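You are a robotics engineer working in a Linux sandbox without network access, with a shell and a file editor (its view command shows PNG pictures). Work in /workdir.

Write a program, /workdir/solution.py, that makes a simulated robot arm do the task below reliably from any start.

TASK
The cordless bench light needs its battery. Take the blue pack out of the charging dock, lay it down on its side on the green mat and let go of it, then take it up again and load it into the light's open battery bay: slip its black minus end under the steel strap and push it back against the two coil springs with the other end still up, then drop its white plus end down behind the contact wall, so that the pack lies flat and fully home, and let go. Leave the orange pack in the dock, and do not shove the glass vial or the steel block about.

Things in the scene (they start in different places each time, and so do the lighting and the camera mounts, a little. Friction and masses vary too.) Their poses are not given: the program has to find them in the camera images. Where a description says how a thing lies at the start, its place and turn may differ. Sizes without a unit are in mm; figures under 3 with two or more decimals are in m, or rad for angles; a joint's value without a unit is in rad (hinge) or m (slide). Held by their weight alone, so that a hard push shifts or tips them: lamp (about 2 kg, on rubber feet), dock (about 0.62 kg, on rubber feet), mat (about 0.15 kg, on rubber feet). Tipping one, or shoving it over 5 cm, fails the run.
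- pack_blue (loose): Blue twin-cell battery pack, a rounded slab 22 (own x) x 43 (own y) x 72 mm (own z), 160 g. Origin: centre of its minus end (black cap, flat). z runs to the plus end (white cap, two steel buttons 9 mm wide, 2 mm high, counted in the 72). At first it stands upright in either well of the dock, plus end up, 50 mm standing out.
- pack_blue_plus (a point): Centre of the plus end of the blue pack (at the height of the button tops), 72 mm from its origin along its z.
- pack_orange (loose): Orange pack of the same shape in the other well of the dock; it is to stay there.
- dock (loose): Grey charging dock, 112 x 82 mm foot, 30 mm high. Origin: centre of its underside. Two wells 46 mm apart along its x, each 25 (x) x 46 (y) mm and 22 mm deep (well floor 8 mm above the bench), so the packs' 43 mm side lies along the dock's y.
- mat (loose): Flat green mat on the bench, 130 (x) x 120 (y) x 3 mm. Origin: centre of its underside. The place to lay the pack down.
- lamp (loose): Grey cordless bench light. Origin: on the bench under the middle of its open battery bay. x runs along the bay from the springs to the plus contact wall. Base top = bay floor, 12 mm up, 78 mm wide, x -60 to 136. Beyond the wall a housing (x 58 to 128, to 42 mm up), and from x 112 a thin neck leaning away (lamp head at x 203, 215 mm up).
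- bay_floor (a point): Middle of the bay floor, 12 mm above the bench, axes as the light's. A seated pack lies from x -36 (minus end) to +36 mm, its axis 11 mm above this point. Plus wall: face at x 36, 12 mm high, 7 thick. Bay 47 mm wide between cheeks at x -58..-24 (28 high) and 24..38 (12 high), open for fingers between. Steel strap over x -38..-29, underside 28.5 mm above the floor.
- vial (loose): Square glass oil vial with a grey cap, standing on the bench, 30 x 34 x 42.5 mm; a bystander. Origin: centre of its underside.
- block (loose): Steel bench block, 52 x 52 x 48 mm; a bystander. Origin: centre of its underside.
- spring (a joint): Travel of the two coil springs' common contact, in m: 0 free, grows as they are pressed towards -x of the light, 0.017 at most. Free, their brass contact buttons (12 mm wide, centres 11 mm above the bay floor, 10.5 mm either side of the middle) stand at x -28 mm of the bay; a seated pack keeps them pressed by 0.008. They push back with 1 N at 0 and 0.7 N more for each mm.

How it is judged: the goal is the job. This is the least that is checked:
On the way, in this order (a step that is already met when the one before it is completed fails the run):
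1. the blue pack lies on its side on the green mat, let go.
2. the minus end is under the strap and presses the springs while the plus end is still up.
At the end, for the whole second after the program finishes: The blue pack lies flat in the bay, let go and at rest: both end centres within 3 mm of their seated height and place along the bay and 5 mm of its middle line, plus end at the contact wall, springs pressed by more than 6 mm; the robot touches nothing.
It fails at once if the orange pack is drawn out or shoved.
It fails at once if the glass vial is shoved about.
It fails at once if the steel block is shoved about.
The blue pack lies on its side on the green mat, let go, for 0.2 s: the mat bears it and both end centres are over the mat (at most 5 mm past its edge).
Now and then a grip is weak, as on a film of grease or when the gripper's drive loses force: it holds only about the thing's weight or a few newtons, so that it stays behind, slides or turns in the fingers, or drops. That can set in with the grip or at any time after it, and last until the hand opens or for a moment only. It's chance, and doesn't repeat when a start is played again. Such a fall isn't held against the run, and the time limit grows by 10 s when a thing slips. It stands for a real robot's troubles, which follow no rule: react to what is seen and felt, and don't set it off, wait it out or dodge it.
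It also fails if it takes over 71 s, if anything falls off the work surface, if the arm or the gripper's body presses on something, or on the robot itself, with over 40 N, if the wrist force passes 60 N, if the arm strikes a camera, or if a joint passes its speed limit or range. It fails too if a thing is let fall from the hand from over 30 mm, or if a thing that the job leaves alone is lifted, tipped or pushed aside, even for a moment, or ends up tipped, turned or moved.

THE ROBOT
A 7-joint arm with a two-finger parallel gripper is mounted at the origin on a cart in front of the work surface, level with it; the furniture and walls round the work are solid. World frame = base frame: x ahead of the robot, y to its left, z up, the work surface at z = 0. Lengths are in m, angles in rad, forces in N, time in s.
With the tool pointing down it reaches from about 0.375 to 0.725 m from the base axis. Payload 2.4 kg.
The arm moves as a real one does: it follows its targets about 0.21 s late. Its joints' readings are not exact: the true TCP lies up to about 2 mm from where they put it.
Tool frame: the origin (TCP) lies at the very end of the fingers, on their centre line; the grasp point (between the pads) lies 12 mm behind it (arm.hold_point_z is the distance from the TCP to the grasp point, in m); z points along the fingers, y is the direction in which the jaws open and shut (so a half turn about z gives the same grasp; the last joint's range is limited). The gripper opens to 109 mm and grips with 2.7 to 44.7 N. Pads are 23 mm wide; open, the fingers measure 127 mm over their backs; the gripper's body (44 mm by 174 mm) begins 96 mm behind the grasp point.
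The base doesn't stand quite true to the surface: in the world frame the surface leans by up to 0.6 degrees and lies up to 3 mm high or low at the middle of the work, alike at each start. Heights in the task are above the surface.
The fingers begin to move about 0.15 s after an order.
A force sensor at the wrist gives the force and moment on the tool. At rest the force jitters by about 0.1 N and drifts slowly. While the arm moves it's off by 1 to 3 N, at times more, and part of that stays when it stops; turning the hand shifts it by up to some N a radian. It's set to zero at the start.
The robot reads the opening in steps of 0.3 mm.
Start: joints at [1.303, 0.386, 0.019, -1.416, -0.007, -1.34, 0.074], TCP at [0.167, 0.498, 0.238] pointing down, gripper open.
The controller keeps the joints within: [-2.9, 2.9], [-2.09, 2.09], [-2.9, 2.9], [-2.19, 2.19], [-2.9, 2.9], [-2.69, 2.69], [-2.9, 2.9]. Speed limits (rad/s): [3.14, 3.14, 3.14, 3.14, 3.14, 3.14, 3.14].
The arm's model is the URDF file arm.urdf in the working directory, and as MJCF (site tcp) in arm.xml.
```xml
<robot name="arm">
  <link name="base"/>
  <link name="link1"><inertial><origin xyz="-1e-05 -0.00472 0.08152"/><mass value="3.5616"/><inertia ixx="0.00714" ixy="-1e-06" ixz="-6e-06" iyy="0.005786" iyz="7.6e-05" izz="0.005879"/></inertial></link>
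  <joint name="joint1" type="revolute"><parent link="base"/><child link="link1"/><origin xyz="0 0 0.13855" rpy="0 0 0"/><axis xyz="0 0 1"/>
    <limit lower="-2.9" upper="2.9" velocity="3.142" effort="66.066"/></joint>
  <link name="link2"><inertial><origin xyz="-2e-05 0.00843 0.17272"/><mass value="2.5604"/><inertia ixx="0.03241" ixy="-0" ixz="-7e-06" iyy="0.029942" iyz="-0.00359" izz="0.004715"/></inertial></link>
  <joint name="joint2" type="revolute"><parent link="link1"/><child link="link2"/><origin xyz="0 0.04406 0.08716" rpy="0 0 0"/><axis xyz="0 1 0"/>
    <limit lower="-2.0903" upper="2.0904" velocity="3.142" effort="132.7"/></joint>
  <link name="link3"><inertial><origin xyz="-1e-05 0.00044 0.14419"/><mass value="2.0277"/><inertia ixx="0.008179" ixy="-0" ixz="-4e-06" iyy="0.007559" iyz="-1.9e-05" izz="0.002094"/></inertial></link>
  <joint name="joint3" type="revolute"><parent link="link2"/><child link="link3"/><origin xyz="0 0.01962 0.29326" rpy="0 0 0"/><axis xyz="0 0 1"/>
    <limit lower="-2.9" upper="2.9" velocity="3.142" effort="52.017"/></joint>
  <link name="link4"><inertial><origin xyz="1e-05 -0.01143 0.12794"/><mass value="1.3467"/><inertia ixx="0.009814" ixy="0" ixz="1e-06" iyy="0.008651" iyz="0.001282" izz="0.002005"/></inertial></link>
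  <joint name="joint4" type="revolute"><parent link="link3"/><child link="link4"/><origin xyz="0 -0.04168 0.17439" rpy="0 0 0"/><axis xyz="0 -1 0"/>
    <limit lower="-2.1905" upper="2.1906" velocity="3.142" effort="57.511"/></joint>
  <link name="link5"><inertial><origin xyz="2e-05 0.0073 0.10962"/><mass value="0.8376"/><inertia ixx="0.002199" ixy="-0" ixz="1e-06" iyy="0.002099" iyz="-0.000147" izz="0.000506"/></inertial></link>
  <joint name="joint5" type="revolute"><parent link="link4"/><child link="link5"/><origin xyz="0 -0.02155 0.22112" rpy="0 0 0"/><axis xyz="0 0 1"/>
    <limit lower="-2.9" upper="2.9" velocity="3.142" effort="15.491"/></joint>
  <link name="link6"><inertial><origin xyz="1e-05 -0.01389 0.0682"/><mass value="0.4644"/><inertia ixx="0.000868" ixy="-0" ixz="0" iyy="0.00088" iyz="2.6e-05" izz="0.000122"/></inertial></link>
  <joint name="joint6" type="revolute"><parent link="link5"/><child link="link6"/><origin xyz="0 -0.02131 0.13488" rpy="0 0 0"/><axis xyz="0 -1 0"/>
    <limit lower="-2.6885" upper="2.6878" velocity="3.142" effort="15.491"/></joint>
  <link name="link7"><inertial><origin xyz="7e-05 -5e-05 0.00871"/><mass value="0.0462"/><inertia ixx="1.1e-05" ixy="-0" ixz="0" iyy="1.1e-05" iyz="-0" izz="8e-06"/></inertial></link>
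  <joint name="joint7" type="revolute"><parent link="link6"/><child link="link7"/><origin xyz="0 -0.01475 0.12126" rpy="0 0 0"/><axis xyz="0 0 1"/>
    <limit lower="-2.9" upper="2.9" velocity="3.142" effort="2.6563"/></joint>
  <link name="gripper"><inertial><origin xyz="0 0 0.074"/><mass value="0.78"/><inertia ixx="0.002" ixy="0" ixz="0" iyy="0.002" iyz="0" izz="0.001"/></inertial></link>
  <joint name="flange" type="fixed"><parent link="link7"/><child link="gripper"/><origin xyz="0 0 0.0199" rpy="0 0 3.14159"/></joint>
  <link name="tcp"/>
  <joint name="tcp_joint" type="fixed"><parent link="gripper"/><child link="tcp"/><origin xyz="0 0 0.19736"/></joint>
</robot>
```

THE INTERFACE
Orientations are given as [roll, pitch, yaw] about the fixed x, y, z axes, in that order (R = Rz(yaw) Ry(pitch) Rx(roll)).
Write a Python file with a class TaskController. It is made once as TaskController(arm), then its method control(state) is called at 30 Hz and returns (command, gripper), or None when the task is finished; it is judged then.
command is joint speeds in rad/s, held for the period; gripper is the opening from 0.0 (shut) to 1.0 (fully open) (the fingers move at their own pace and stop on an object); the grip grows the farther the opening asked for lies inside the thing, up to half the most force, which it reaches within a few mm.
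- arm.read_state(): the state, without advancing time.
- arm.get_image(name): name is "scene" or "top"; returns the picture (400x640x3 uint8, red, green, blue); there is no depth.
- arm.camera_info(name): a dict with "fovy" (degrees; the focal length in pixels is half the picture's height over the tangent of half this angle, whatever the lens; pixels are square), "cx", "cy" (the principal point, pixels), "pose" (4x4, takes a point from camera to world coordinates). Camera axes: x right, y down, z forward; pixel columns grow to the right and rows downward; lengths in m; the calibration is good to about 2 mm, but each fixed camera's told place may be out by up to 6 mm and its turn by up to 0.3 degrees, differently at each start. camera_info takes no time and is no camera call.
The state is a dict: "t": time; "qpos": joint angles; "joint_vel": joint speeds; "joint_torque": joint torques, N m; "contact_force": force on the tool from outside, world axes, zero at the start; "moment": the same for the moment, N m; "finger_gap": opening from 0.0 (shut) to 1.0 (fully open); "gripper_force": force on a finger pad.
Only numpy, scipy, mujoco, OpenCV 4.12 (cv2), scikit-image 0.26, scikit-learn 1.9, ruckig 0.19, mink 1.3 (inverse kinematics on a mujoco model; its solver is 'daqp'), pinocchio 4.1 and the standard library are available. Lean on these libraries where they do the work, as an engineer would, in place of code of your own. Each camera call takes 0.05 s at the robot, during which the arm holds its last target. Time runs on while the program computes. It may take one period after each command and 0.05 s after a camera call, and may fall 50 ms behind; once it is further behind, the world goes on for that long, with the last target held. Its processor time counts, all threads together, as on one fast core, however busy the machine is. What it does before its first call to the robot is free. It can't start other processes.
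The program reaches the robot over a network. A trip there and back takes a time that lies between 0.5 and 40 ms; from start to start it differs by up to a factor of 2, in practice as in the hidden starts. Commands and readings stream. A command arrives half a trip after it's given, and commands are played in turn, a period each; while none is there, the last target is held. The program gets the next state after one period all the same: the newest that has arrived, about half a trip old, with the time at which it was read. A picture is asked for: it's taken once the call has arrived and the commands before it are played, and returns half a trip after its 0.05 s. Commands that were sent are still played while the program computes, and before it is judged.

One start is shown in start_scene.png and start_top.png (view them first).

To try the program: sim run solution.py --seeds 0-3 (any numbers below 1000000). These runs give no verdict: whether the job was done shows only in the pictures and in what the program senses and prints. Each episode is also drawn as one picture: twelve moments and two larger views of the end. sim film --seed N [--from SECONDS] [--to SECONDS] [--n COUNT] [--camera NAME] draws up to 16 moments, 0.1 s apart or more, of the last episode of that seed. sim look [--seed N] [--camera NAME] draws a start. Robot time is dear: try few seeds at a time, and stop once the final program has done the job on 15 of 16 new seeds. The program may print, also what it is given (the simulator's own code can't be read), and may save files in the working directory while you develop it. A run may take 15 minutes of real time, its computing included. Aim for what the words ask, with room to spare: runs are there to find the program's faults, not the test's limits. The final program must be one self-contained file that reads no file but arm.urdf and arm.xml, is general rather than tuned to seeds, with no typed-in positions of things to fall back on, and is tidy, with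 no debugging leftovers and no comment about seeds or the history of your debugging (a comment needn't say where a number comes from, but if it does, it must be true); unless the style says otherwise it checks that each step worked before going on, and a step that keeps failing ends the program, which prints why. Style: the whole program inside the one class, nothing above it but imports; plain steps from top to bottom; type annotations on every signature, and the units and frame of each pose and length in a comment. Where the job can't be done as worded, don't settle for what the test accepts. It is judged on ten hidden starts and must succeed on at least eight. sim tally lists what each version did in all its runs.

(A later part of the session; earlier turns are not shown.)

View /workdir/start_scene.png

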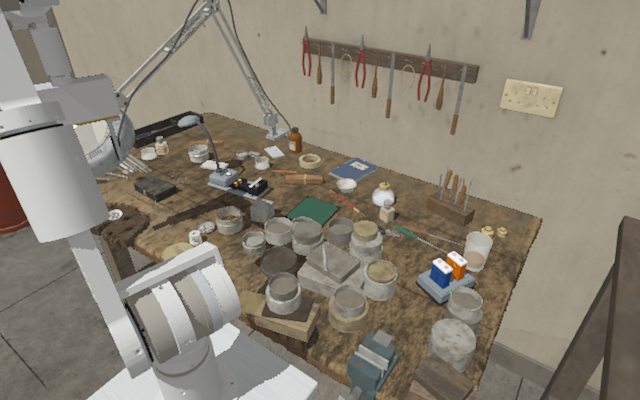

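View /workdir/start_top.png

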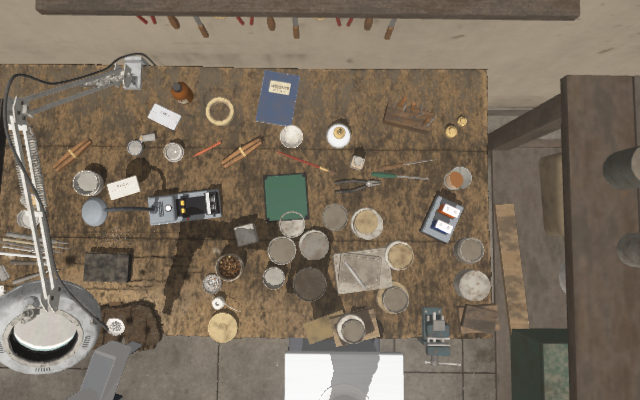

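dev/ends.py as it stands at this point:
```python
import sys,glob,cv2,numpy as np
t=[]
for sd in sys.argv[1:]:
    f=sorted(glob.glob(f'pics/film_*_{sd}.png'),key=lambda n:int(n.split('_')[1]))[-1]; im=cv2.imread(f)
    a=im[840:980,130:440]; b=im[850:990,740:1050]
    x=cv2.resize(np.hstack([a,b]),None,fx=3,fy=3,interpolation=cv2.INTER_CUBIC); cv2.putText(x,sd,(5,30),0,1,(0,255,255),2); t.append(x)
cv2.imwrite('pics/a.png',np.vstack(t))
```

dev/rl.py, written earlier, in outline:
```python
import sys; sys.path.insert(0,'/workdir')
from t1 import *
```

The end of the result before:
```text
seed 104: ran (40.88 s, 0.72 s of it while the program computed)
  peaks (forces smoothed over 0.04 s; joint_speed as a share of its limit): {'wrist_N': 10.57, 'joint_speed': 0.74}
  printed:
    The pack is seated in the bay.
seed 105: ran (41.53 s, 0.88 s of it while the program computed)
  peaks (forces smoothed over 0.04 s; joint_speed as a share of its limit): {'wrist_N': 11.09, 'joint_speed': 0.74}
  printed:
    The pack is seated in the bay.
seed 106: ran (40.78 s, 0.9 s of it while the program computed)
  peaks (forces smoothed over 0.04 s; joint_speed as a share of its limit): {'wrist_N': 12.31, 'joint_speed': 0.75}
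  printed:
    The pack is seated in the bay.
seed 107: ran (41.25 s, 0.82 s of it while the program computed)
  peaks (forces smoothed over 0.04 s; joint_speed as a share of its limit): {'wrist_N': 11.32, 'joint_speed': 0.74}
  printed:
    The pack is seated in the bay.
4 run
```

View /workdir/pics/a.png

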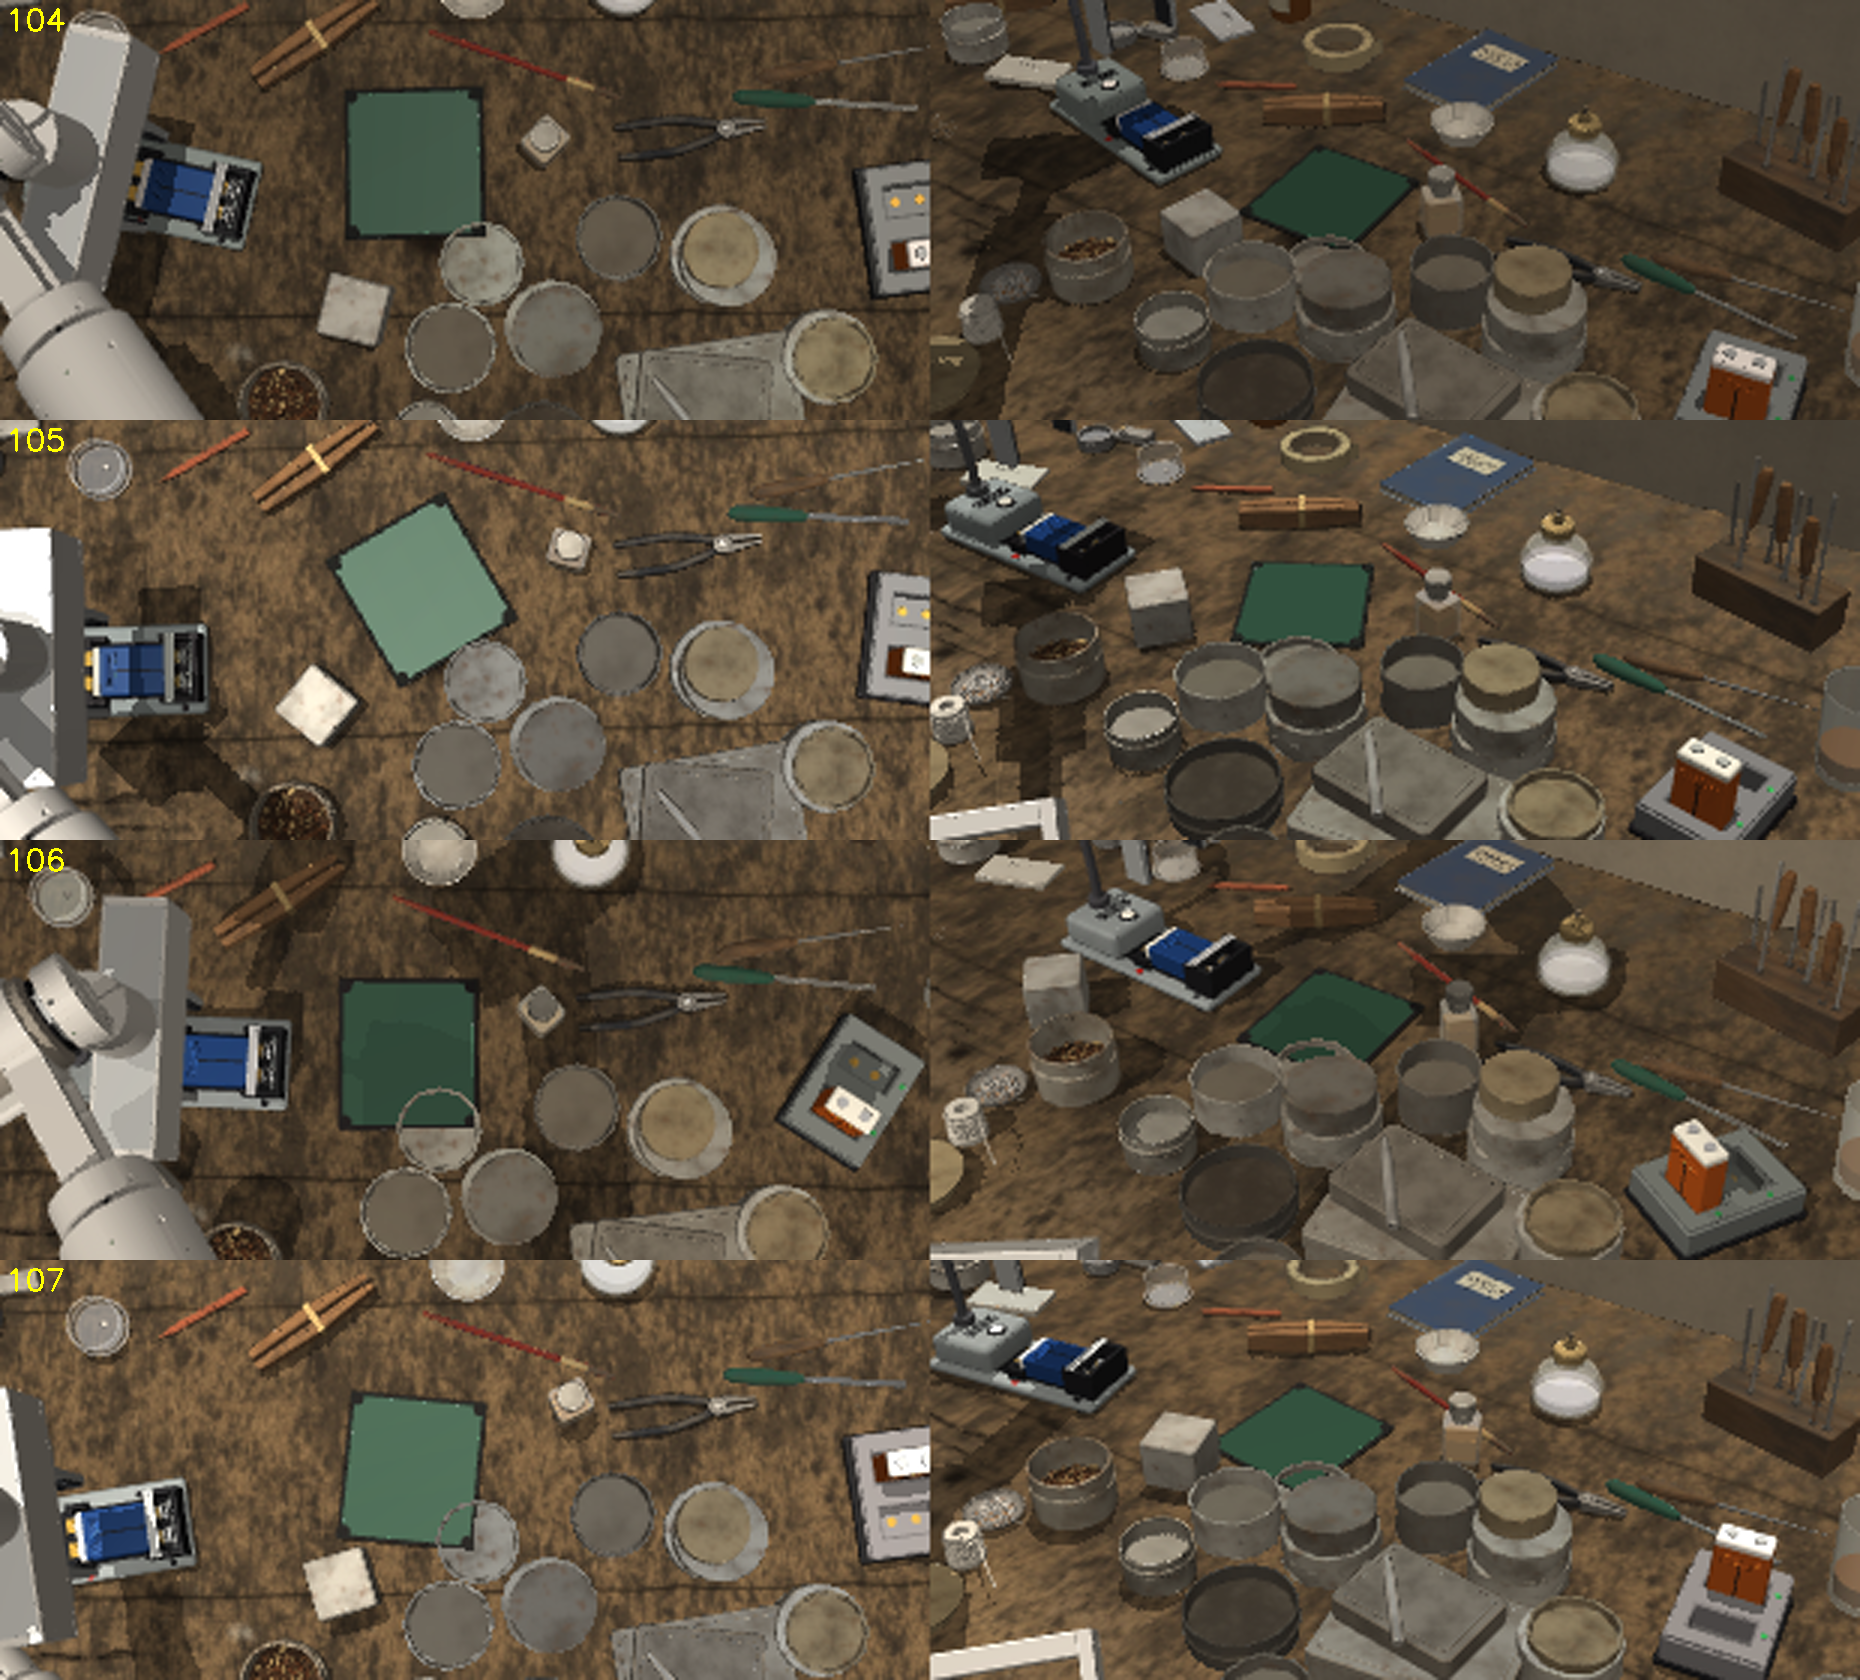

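```bash
cd /workdir && sim run solution.py --seeds 108-111 | grep -v drawn; python dev/ends.py 108 109 110 111; sim tally | tail -2
```

View /workdir/pics/a.png

```text
seed 108: ran (41.19 s, 0.8 s of it while the program computed)
  peaks (forces smoothed over 0.04 s; joint_speed as a share of its limit): {'wrist_N': 11.25, 'joint_speed': 0.74}
  printed:
    The pack is seated in the bay.
seed 109: ran (1.4 s)
  peaks (forces smoothed over 0.04 s; joint_speed as a share of its limit): {'wrist_N': 0.05, 'joint_speed': 0.0}
  printed:
    Stopped: the blue pack is not to be seen.
seed 110: ran (49.76 s, 1.3 s of it while the program computed)
  peaks (forces smoothed over 0.04 s; joint_speed as a share of its limit): {'wrist_N': 11.57, 'joint_speed': 0.75}
  printed:
    The pack did not come along.
    The pack is seated in the bay.
seed 111: ran (41.03 s, 0.78 s of it while the program computed)
  peaks (forces smoothed over 0.04 s; joint_speed as a share of its limit): {'wrist_N': 10.96, 'joint_speed': 0.74}
  printed:
    The pack is seated in the bay.
4 run
version 13, dev/logged.py: 1 runs, on seeds 10; peak wrist force 10 N, highest fall 8 mm, largest shift of a thing to be left alone 0 mm
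version 14, solution.py as it stands: 12 runs, on seeds 100-111; peak wrist force 12 N, highest fall 0 mm, largest shift of a thing to be left alone 0 mm
Traceback (most recent call last):
  File "/workdir/dev/ends.py", line 4, in <module>
    f=sorted(glob.glob(f'pics/film_*_{sd}.png'),key=lambda n:int(n.split('_')[1]))[-1]; im=cv2.imread(f)
      ~~~~~~~~~~~~~~~~~~~~~~~~~~~~~~~~~~~~~~~~~~~~~~~~~~~~~~~~~~~~~~~~~~~~~~~~~~~~^^^^
IndexError: list index out of range
```

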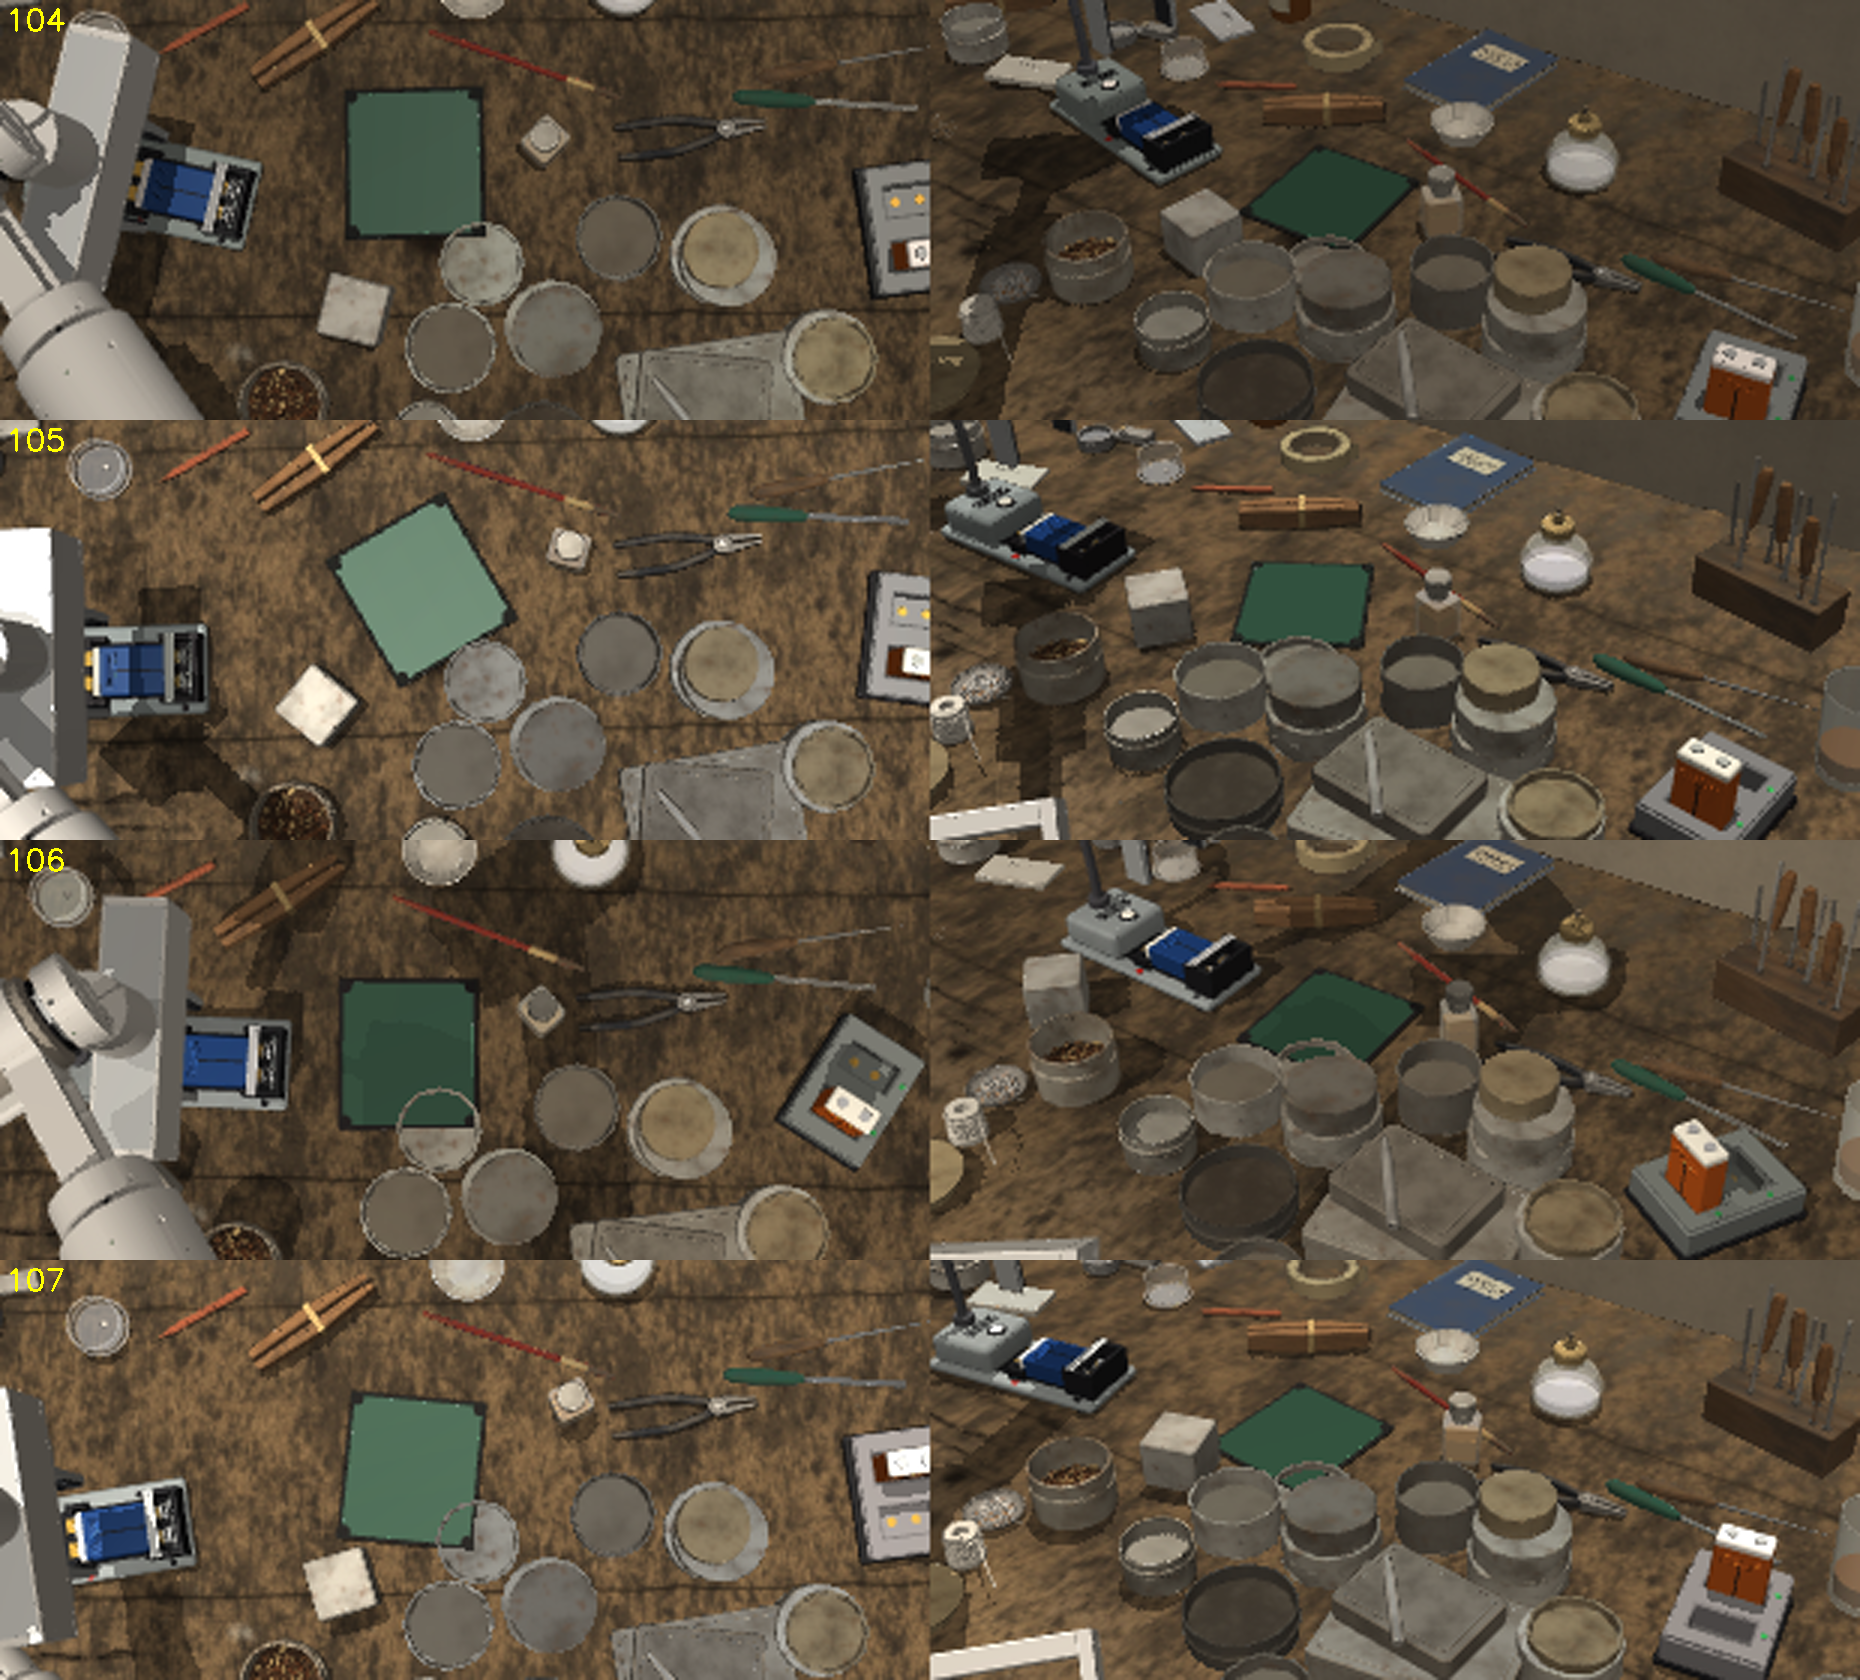

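```bash
cd /workdir && sim look --seed 109; sim look --seed 109 --camera top; ls -t pics | head -4; sim look --help; cat dev/cap.py; ls data
```

```text
picture: /workdir/pics/look_2.png
picture: /workdir/pics/look_3.png
look_3.png
look_2.png
film_37_111.png
film_37_110.png
usage: sim look [-h] [--seed SEED] [--camera CAMERA]

options:
  -h, --help       show this help message and exit
  --seed SEED
  --camera CAMERA
import numpy as np, pickle, time, os
class TaskController:
    def __init__(self, arm):
        self.arm=arm
        d={}
        for c in ("scene","top"):
            d[c]=[arm.get_image(c) for _ in range(2)]
            d[c+"_info"]=arm.camera_info(c)
        d["state"]=arm.read_state()
        print(d["scene_info"],d["top_info"],d["state"],arm.hold_point_z,[a for a in dir(arm) if a[0]!='_'], os.getcwd())
        pickle.dump(d,open("data/cap_%d.pkl"%(time.time()*1000),"wb"))
    def control(self,s): return None
D0.pkl
cam0.pkl
ex1.pkl
r0.pkl
r1.pkl
r10.pkl
r2.pkl
r3.pkl
r4.pkl
r5.pkl
r6.pkl
r7.pkl
r8.pkl
r9.pkl
rold.pkl
s0.pkl
s1.pkl
s2.pkl
s3.pkl
s4.pkl
s5.pkl
s6.pkl
s7.pkl
```

View /workdir/pics/look_2.png

View /workdir/pics/look_3.png

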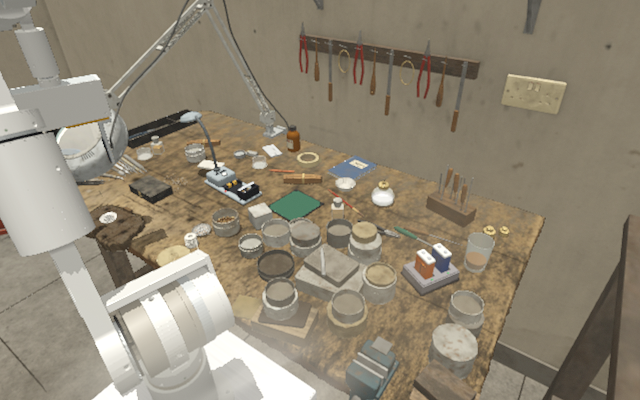

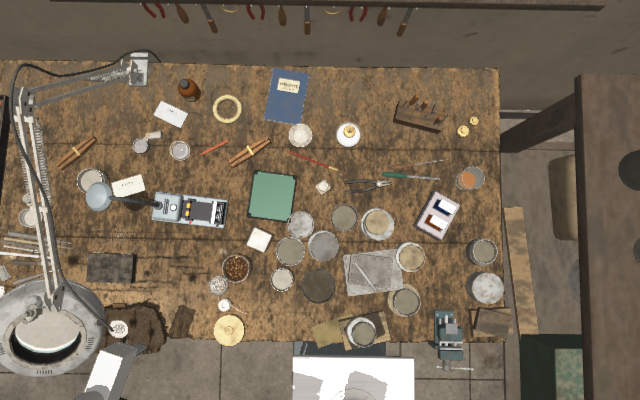

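```bash
cd /workdir && mkdir -p data/look && time (for s in 109 $(seq 200 259); do for c in scene top; do f=$(sim look --seed $s --camera $c | sed 's/picture: //'); mv $f data/look/${s}_$c.png; done; done) && python - <<'E'
import cv2,numpy as np,glob
rows=[]
for f in sorted(glob.glob('data/look/*_scene.png')):
    s=f.split('/')[-1][:3]; a=cv2.imread(f); b=cv2.imread(f.replace('scene','top'))
    rows.append((np.median(a[:,200:].mean(2)),s,np.percentile(a.mean(2),[1,50,99]).round(),a[:,200:].mean((0,1)).round(),np.percentile(b.mean(2),[1,50,99]).round(),b.mean((0,1)).round()))
for r in sorted(rows,key=lambda r:r[0]): print(*r[1:])
E
```

```text
255 [ 42.  95. 255.] [ 91. 105. 112.] [ 32.  97. 254.] [ 88. 103. 116.]
243 [ 47.  99. 248.] [ 93. 107. 115.] [ 28.  89. 249.] [ 81.  96. 108.]
206 [ 53. 102. 242.] [ 90. 110. 121.] [ 47.  96. 253.] [ 88. 107. 122.]
216 [ 44. 107. 246.] [ 93. 111. 122.] [ 34.  93. 253.] [ 84. 101. 114.]
207 [ 46. 108. 250.] [ 97. 114. 124.] [ 30.  86. 252.] [ 79.  96. 107.]
212 [ 50. 109. 231.] [ 94. 113. 125.] [ 34.  89. 239.] [ 81.  98. 112.]
236 [ 47. 110. 255.] [ 98. 117. 128.] [ 32.  99. 254.] [ 89. 106. 120.]
239 [ 47. 110. 250.] [ 98. 116. 127.] [ 33.  99. 254.] [ 88. 104. 118.]
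259 [ 50. 112. 252.] [ 95. 117. 131.] [ 39. 102. 253.] [ 92. 111. 126.]
214 [ 48. 113. 255.] [ 98. 118. 129.] [ 40. 100. 254.] [ 91. 109. 123.]
224 [ 53. 113. 254.] [ 96. 118. 131.] [ 44.  95. 254.] [ 85. 105. 122.]
223 [ 49. 113. 225.] [ 93. 112. 121.] [ 47. 100. 254.] [ 93. 113. 127.]
220 [ 51. 113. 248.] [ 95. 116. 128.] [ 47. 104. 254.] [ 93. 114. 132.]
247 [ 50. 114. 235.] [ 95. 114. 126.] [ 40.  93. 253.] [ 85. 104. 117.]
210 [ 46. 117. 244.] [ 93. 116. 130.] [ 33.  88. 252.] [ 80.  98. 112.]
215 [ 50. 117. 241.] [ 96. 117. 131.] [ 42.  99. 252.] [ 89. 110. 127.]
219 [ 51. 117. 244.] [101. 119. 130.] [ 36.  92. 246.] [ 83.  98. 112.]
245 [ 56. 118. 253.] [102. 124. 135.] [ 46.  99. 252.] [ 89. 107. 120.]
211 [ 58. 119. 220.] [ 98. 115. 124.] [ 51. 107. 251.] [ 98. 115. 130.]
242 [ 56. 119. 255.] [108. 125. 136.] [ 37. 103. 255.] [ 93. 110. 125.]
230 [ 55. 119. 240.] [100. 121. 135.] [ 35.  96. 254.] [ 87. 106. 120.]
231 [ 42. 119. 222.] [ 97. 115. 124.] [ 42. 102. 254.] [ 95. 113. 128.]
254 [ 59. 120. 252.] [103. 123. 135.] [ 45. 100. 254.] [ 91. 110. 126.]
201 [ 44. 121. 251.] [104. 121. 130.] [ 28.  83. 245.] [ 77.  91. 103.]
228 [ 50. 122. 242.] [100. 121. 133.] [ 37.  95. 251.] [ 85. 105. 119.]
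222 [ 56. 122. 250.] [103. 123. 134.] [ 39.  87. 249.] [ 81.  97. 109.]
229 [ 55. 122. 230.] [ 95. 120. 134.] [ 49. 108. 254.] [ 93. 117. 133.]
226 [ 45. 122. 235.] [ 94. 120. 136.] [ 37.  96. 252.] [ 84. 107. 121.]
250 [ 55. 123. 251.] [102. 123. 134.] [ 37.  91. 252.] [ 83. 100. 115.]
109 [ 58. 123. 255.] [109. 128. 138.] [ 38.  97. 255.] [ 89. 106. 120.]
200 [ 44. 124. 243.] [103. 123. 135.] [ 27.  85. 247.] [ 77.  92. 105.]
244 [ 57. 124. 248.] [102. 123. 137.] [ 37.  97. 253.] [ 88. 106. 120.]
252 [ 59. 124. 255.] [109. 127. 137.] [ 28.  86. 250.] [ 80.  94. 105.]
240 [ 55. 124. 255.] [110. 126. 136.] [ 31.  87. 253.] [ 81.  95. 106.]
209 [ 54. 125. 242.] [104. 123. 135.] [ 37.  87. 246.] [ 81.  97. 110.]
202 [ 50. 125. 251.] [106. 123. 133.] [ 38.  92. 254.] [ 84. 103. 115.]
233 [ 51. 126. 222.] [ 97. 120. 133.] [ 35.  98. 241.] [ 85. 105. 117.]
213 [ 50. 126. 241.] [104. 125. 137.] [ 36.  92. 250.] [ 85.  99. 112.]
217 [ 56. 126. 250.] [105. 126. 138.] [ 40.  97. 253.] [ 88. 105. 120.]
218 [ 56. 127. 255.] [106. 125. 136.] [ 37.  89. 252.] [ 84.  99. 110.]
257 [ 56. 127. 238.] [103. 124. 137.] [ 53. 108. 254.] [ 98. 118. 134.]
237 [ 60. 127. 248.] [107. 125. 137.] [ 50. 102. 254.] [ 95. 113. 128.]
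232 [ 53. 128. 248.] [107. 128. 140.] [ 37.  99. 254.] [ 91. 108. 120.]
241 [ 60. 128. 227.] [ 99. 124. 140.] [ 41.  91. 245.] [ 80. 101. 116.]
246 [ 65. 131. 255.] [112. 133. 145.] [ 38.  87. 253.] [ 80.  97. 111.]
256 [ 71. 132. 242.] [110. 131. 143.] [ 47.  99. 251.] [ 88. 107. 122.]
225 [ 49. 132. 248.] [104. 128. 143.] [ 30.  87. 252.] [ 80.  96. 108.]
248 [ 63. 134. 255.] [116. 136. 146.] [ 42.  94. 251.] [ 86. 101. 114.]
227 [ 63. 134. 242.] [112. 131. 142.] [ 53. 101. 251.] [ 91. 109. 124.]
251 [ 65. 136. 255.] [116. 136. 149.] [ 33.  89. 251.] [ 81.  97. 110.]
249 [ 67. 137. 255.] [118. 137. 147.] [ 41.  93. 254.] [ 87. 103. 116.]
208 [ 71. 138. 253.] [116. 136. 149.] [ 46. 104. 252.] [ 95. 114. 129.]
238 [ 66. 138. 222.] [113. 130. 139.] [ 43.  96. 241.] [ 84. 100. 113.]
204 [ 48. 140. 230.] [110. 128. 139.] [ 43. 114. 255.] [101. 120. 133.]
221 [ 56. 139. 242.] [113. 133. 142.] [ 38.  89. 248.] [ 83.  99. 111.]
203 [ 55. 143. 236.] [109. 134. 149.] [ 42. 100. 248.] [ 86. 106. 123.]
253 [ 69. 144. 245.] [119. 140. 150.] [ 43. 100. 253.] [ 93. 110. 123.]
234 [ 47. 144. 222.] [114. 129. 139.] [ 45. 107. 254.] [100. 117. 132.]
235 [ 69. 144. 236.] [111. 138. 153.] [ 45.  92. 244.] [ 81. 101. 115.]
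258 [ 63. 160. 238.] [131. 147. 154.] [ 46. 105. 249.] [ 97. 113. 127.]
205 [ 52. 158. 224.] [122. 142. 155.] [ 43.  99. 250.] [ 93. 111. 125.]

real	8m27.974s
user	0m5.426s
sys	0m1.734s
```

```bash
cd /workdir && cat > dev/lk.py <<'E'
from rl import *
import glob
R,c=open_run(10)
seeds=[f.split('/')[-1][:3] for f in sorted(glob.glob('/workdir/data/look/*_scene.png'))]
def view(s): return {n:cv2.imread(f'/workdir/data/look/{s}_{n}.png')[...,::-1].astype(np.float32) for n in c.CAMERAS}
if __name__=='__main__':
    T=[]
    for s in seeds:
        v=view(s); im=v['scene'][215:305,385:485]; r,g,b=cv2.split(im)
        m=(b-np.maximum(r,g)>12)&((r+g)/(2*b+1)<0.8); n,lab,st,_=cv2.connectedComponentsWithStats(m.astype(np.uint8)); k=1+np.argmax(st[1:,4]) if n>1 else 0
        px=im[lab==k]; cur=c._colour(v,'scene','blue')[215:305,385:485]; o=c._colour(v,'scene','orange')[215:305,385:485]
        mo=(r-b>40)&(g/(r+1)<0.68); po=im[mo]
        print(s,len(px),np.median(px,0),'ratio %.2f'%np.median((px[:,0]+px[:,1])/(2*px[:,2]+1)),'blue>.8',(cur>.8).sum(),'orange',(o>.8).sum(),len(po),np.median(po,0) if len(po) else '')
        x=cv2.resize(im.astype(np.uint8),None,fx=2,fy=2,interpolation=0); cv2.putText(x,s,(2,14),0,.5,(255,255,0),1); T.append(x)
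    while len(T)%9: T.append(T[0]*0)
    cv2.imwrite('/workdir/pics/a.png',np.vstack([np.hstack(T[i:i+9]) for i in range(0,len(T),9)])[...,::-1])
E
python dev/lk.py
```

View /workdir/pics/a.png

```text
109 105 [ 72.0  78.0 101.0] ratio 0.73 blue>.8 2 orange 32 187 [151.0  97.0  64.0]
200 249 [25.0 51.0 93.0] ratio 0.41 blue>.8 237 orange 133 144 [149.0  71.0   8.0]
201 255 [22.0 49.0 90.0] ratio 0.39 blue>.8 247 orange 158 169 [143.0  70.0   8.0]
202 260 [27.0 54.0 92.0] ratio 0.42 blue>.8 244 orange 228 242 [139.5  72.0  14.0]
203 244 [ 35.0  68.0 116.0] ratio 0.45 blue>.8 232 orange 204 221 [180.0  90.0  11.0]
204 254 [ 30.0  64.0 116.0] ratio 0.40 blue>.8 237 orange 165 179 [173.0  87.0   6.0]
205 253 [ 36.0  75.0 131.0] ratio 0.42 blue>.8 238 orange 249 263 [196.0 101.0   5.0]
206 70 [48.0 56.5 80.0] ratio 0.64 blue>.8 55 orange 234 248 [128.0  70.0  32.0]
207 135 [ 68.0  76.0 107.0] ratio 0.71 blue>.8 29 orange 97 225 [130.0  83.0  56.0]
208 156 [ 60.0  74.0 109.5] ratio 0.60 blue>.8 143 orange 230 250 [166.0  91.0  41.0]
209 266 [30.0 56.0 97.0] ratio 0.44 blue>.8 251 orange 125 139 [153.0  76.0  14.0]
210 259 [24.0 48.0 84.0] ratio 0.43 blue>.8 247 orange 165 179 [145.0  68.0   6.0]
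211 100 [46.0 62.0 99.0] ratio 0.55 blue>.8 89 orange 241 257 [150.0  80.0  31.0]
212 185 [32.0 50.0 78.0] ratio 0.50 blue>.8 172 orange 248 259 [123.0  63.0  22.0]
213 234 [25.0 51.0 87.0] ratio 0.42 blue>.8 220 orange 243 255 [140.0  71.0  11.0]
214 200 [23.0 49.0 84.0] ratio 0.42 blue>.8 187 orange 264 277 [133.0  65.0  12.0]
215 166 [26.5 52.0 87.0] ratio 0.45 blue>.8 157 orange 246 256 [142.0  69.0  14.0]
216 174 [59.0 63.0 85.0] ratio 0.71 blue>.8 49 orange 272 284 [128.0  65.0  23.0]
217 258 [30.0 56.0 96.0] ratio 0.44 blue>.8 247 orange 151 166 [152.0  76.0  16.0]
218 261 [26.0 53.0 91.0] ratio 0.42 blue>.8 250 orange 205 214 [145.5  76.5  10.0]
219 142 [57.0 64.0 91.0] ratio 0.66 blue>.8 89 orange 254 271 [143.0  78.0  39.0]
220 139 [25.0 50.0 85.0] ratio 0.44 blue>.8 126 orange 248 269 [139.0  68.0  15.0]
221 194 [ 58.0  73.0 110.0] ratio 0.59 blue>.8 178 orange 237 258 [161.5  85.0  24.0]
222 147 [26.0 53.0 95.0] ratio 0.41 blue>.8 134 orange 246 261 [146.0  73.0  13.0]
223 142 [25.0 51.5 88.0] ratio 0.41 blue>.8 125 orange 253 271 [138.0  69.0  14.0]
224 270 [27.0 50.0 84.0] ratio 0.46 blue>.8 258 orange 96 106 [140.0  66.5  10.5]
225 243 [28.0 57.0 99.0] ratio 0.43 blue>.8 231 orange 154 168 [162.0  78.5   9.0]
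226 261 [25.0 52.0 85.0] ratio 0.44 blue>.8 249 orange 201 210 [155.5  74.0   3.0]
227 211 [ 31.0  61.0 105.0] ratio 0.43 blue>.8 195 orange 270 284 [159.0  81.0  19.0]
228 273 [47.0 61.0 92.0] ratio 0.58 blue>.8 245 orange 162 174 [146.0  77.0  29.0]
229 157 [37.0 56.0 88.0] ratio 0.51 blue>.8 153 orange 254 270 [144.0  72.0  20.0]
230 242 [51.0 63.0 91.0] ratio 0.62 blue>.8 199 orange 132 146 [153.0  79.0  27.0]
231 257 [22.0 45.0 77.0] ratio 0.40 blue>.8 245 orange 218 233 [127.0  64.0  10.0]
232 230 [57.0 67.5 97.5] ratio 0.65 blue>.8 148 orange 209 226 [148.0  82.0  37.0]
233 192 [46.0 61.0 90.5] ratio 0.57 blue>.8 178 orange 278 292 [146.0  76.0  27.0]
234 260 [ 32.0  67.0 122.0] ratio 0.40 blue>.8 247 orange 185 202 [178.0  92.0   9.0]
235 160 [ 60.0  77.5 114.0] ratio 0.61 blue>.8 144 orange 261 280 [183.0  98.0  34.0]
236 200 [23.0 45.0 80.0] ratio 0.42 blue>.8 190 orange 249 256 [129.0  62.0  11.0]
237 251 [30.0 57.0 99.0] ratio 0.44 blue>.8 236 orange 247 262 [147.0  77.0  18.0]
238 258 [ 48.0  70.0 115.0] ratio 0.52 blue>.8 237 orange 155 170 [165.0  90.0  31.0]
239 247 [23.0 46.0 82.0] ratio 0.42 blue>.8 237 orange 142 154 [132.0  65.0  12.0]
240 184 [29.0 56.0 98.0] ratio 0.43 blue>.8 168 orange 257 269 [142.0  73.0  19.0]
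241 261 [56.0 64.0 86.0] ratio 0.68 blue>.8 86 orange 205 221 [154.0  82.0  34.0]
242 257 [28.0 53.0 95.0] ratio 0.43 blue>.8 248 orange 70 80 [146.0  73.0  16.5]
243 72 [45.0 56.0 82.5] ratio 0.60 blue>.8 65 orange 231 241 [122.0  67.0  34.0]
244 131 [51.0 64.0 95.0] ratio 0.60 blue>.8 119 orange 255 275 [152.0  80.0  32.0]
245 250 [26.0 53.0 90.0] ratio 0.43 blue>.8 236 orange 164 180 [146.0  71.0  13.0]
246 249 [ 33.0  62.0 103.0] ratio 0.46 blue>.8 235 orange 92 105 [158.0  81.0  19.0]
247 141 [23.0 51.0 90.0] ratio 0.39 blue>.8 132 orange 264 281 [140.0  67.0   7.0]
248 260 [ 29.0  60.0 106.0] ratio 0.42 blue>.8 249 orange 142 154 [162.0  83.0  13.0]
249 246 [ 62.0  76.0 113.0] ratio 0.61 blue>.8 216 orange 153 158 [165.0  93.0  43.5]
250 249 [50.0 62.0 89.0] ratio 0.61 blue>.8 223 orange 203 210 [142.5  79.0  33.0]
251 209 [ 73.0  80.0 108.0] ratio 0.70 blue>.8 35 orange 222 272 [162.0  95.0  53.0]
252 233 [61.0 69.0 94.0] ratio 0.69 blue>.8 93 orange 212 231 [139.0  81.0  41.0]
253 175 [ 70.0  83.0 116.0] ratio 0.66 blue>.8 122 orange 249 280 [174.0 100.0  50.0]
254 115 [49.0 62.0 93.0] ratio 0.59 blue>.8 104 orange 256 269 [146.0  79.0  35.0]
255 151 [19.0 40.0 74.0] ratio 0.39 blue>.8 140 orange 261 275 [110.0  54.0  13.0]
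256 272 [ 63.0  75.0 105.0] ratio 0.65 blue>.8 199 orange 177 190 [159.0  90.0  43.0]
257 265 [32.0 58.0 93.0] ratio 0.47 blue>.8 250 orange 225 233 [150.0  78.0  21.0]
258 279 [ 40.0  86.0 151.0] ratio 0.41 blue>.8 259 orange 194 215 [177.0  96.0  19.0]
259 107 [24.0 49.0 85.0] ratio 0.43 blue>.8 97 orange 250 263 [141.0  68.0  12.0]
```

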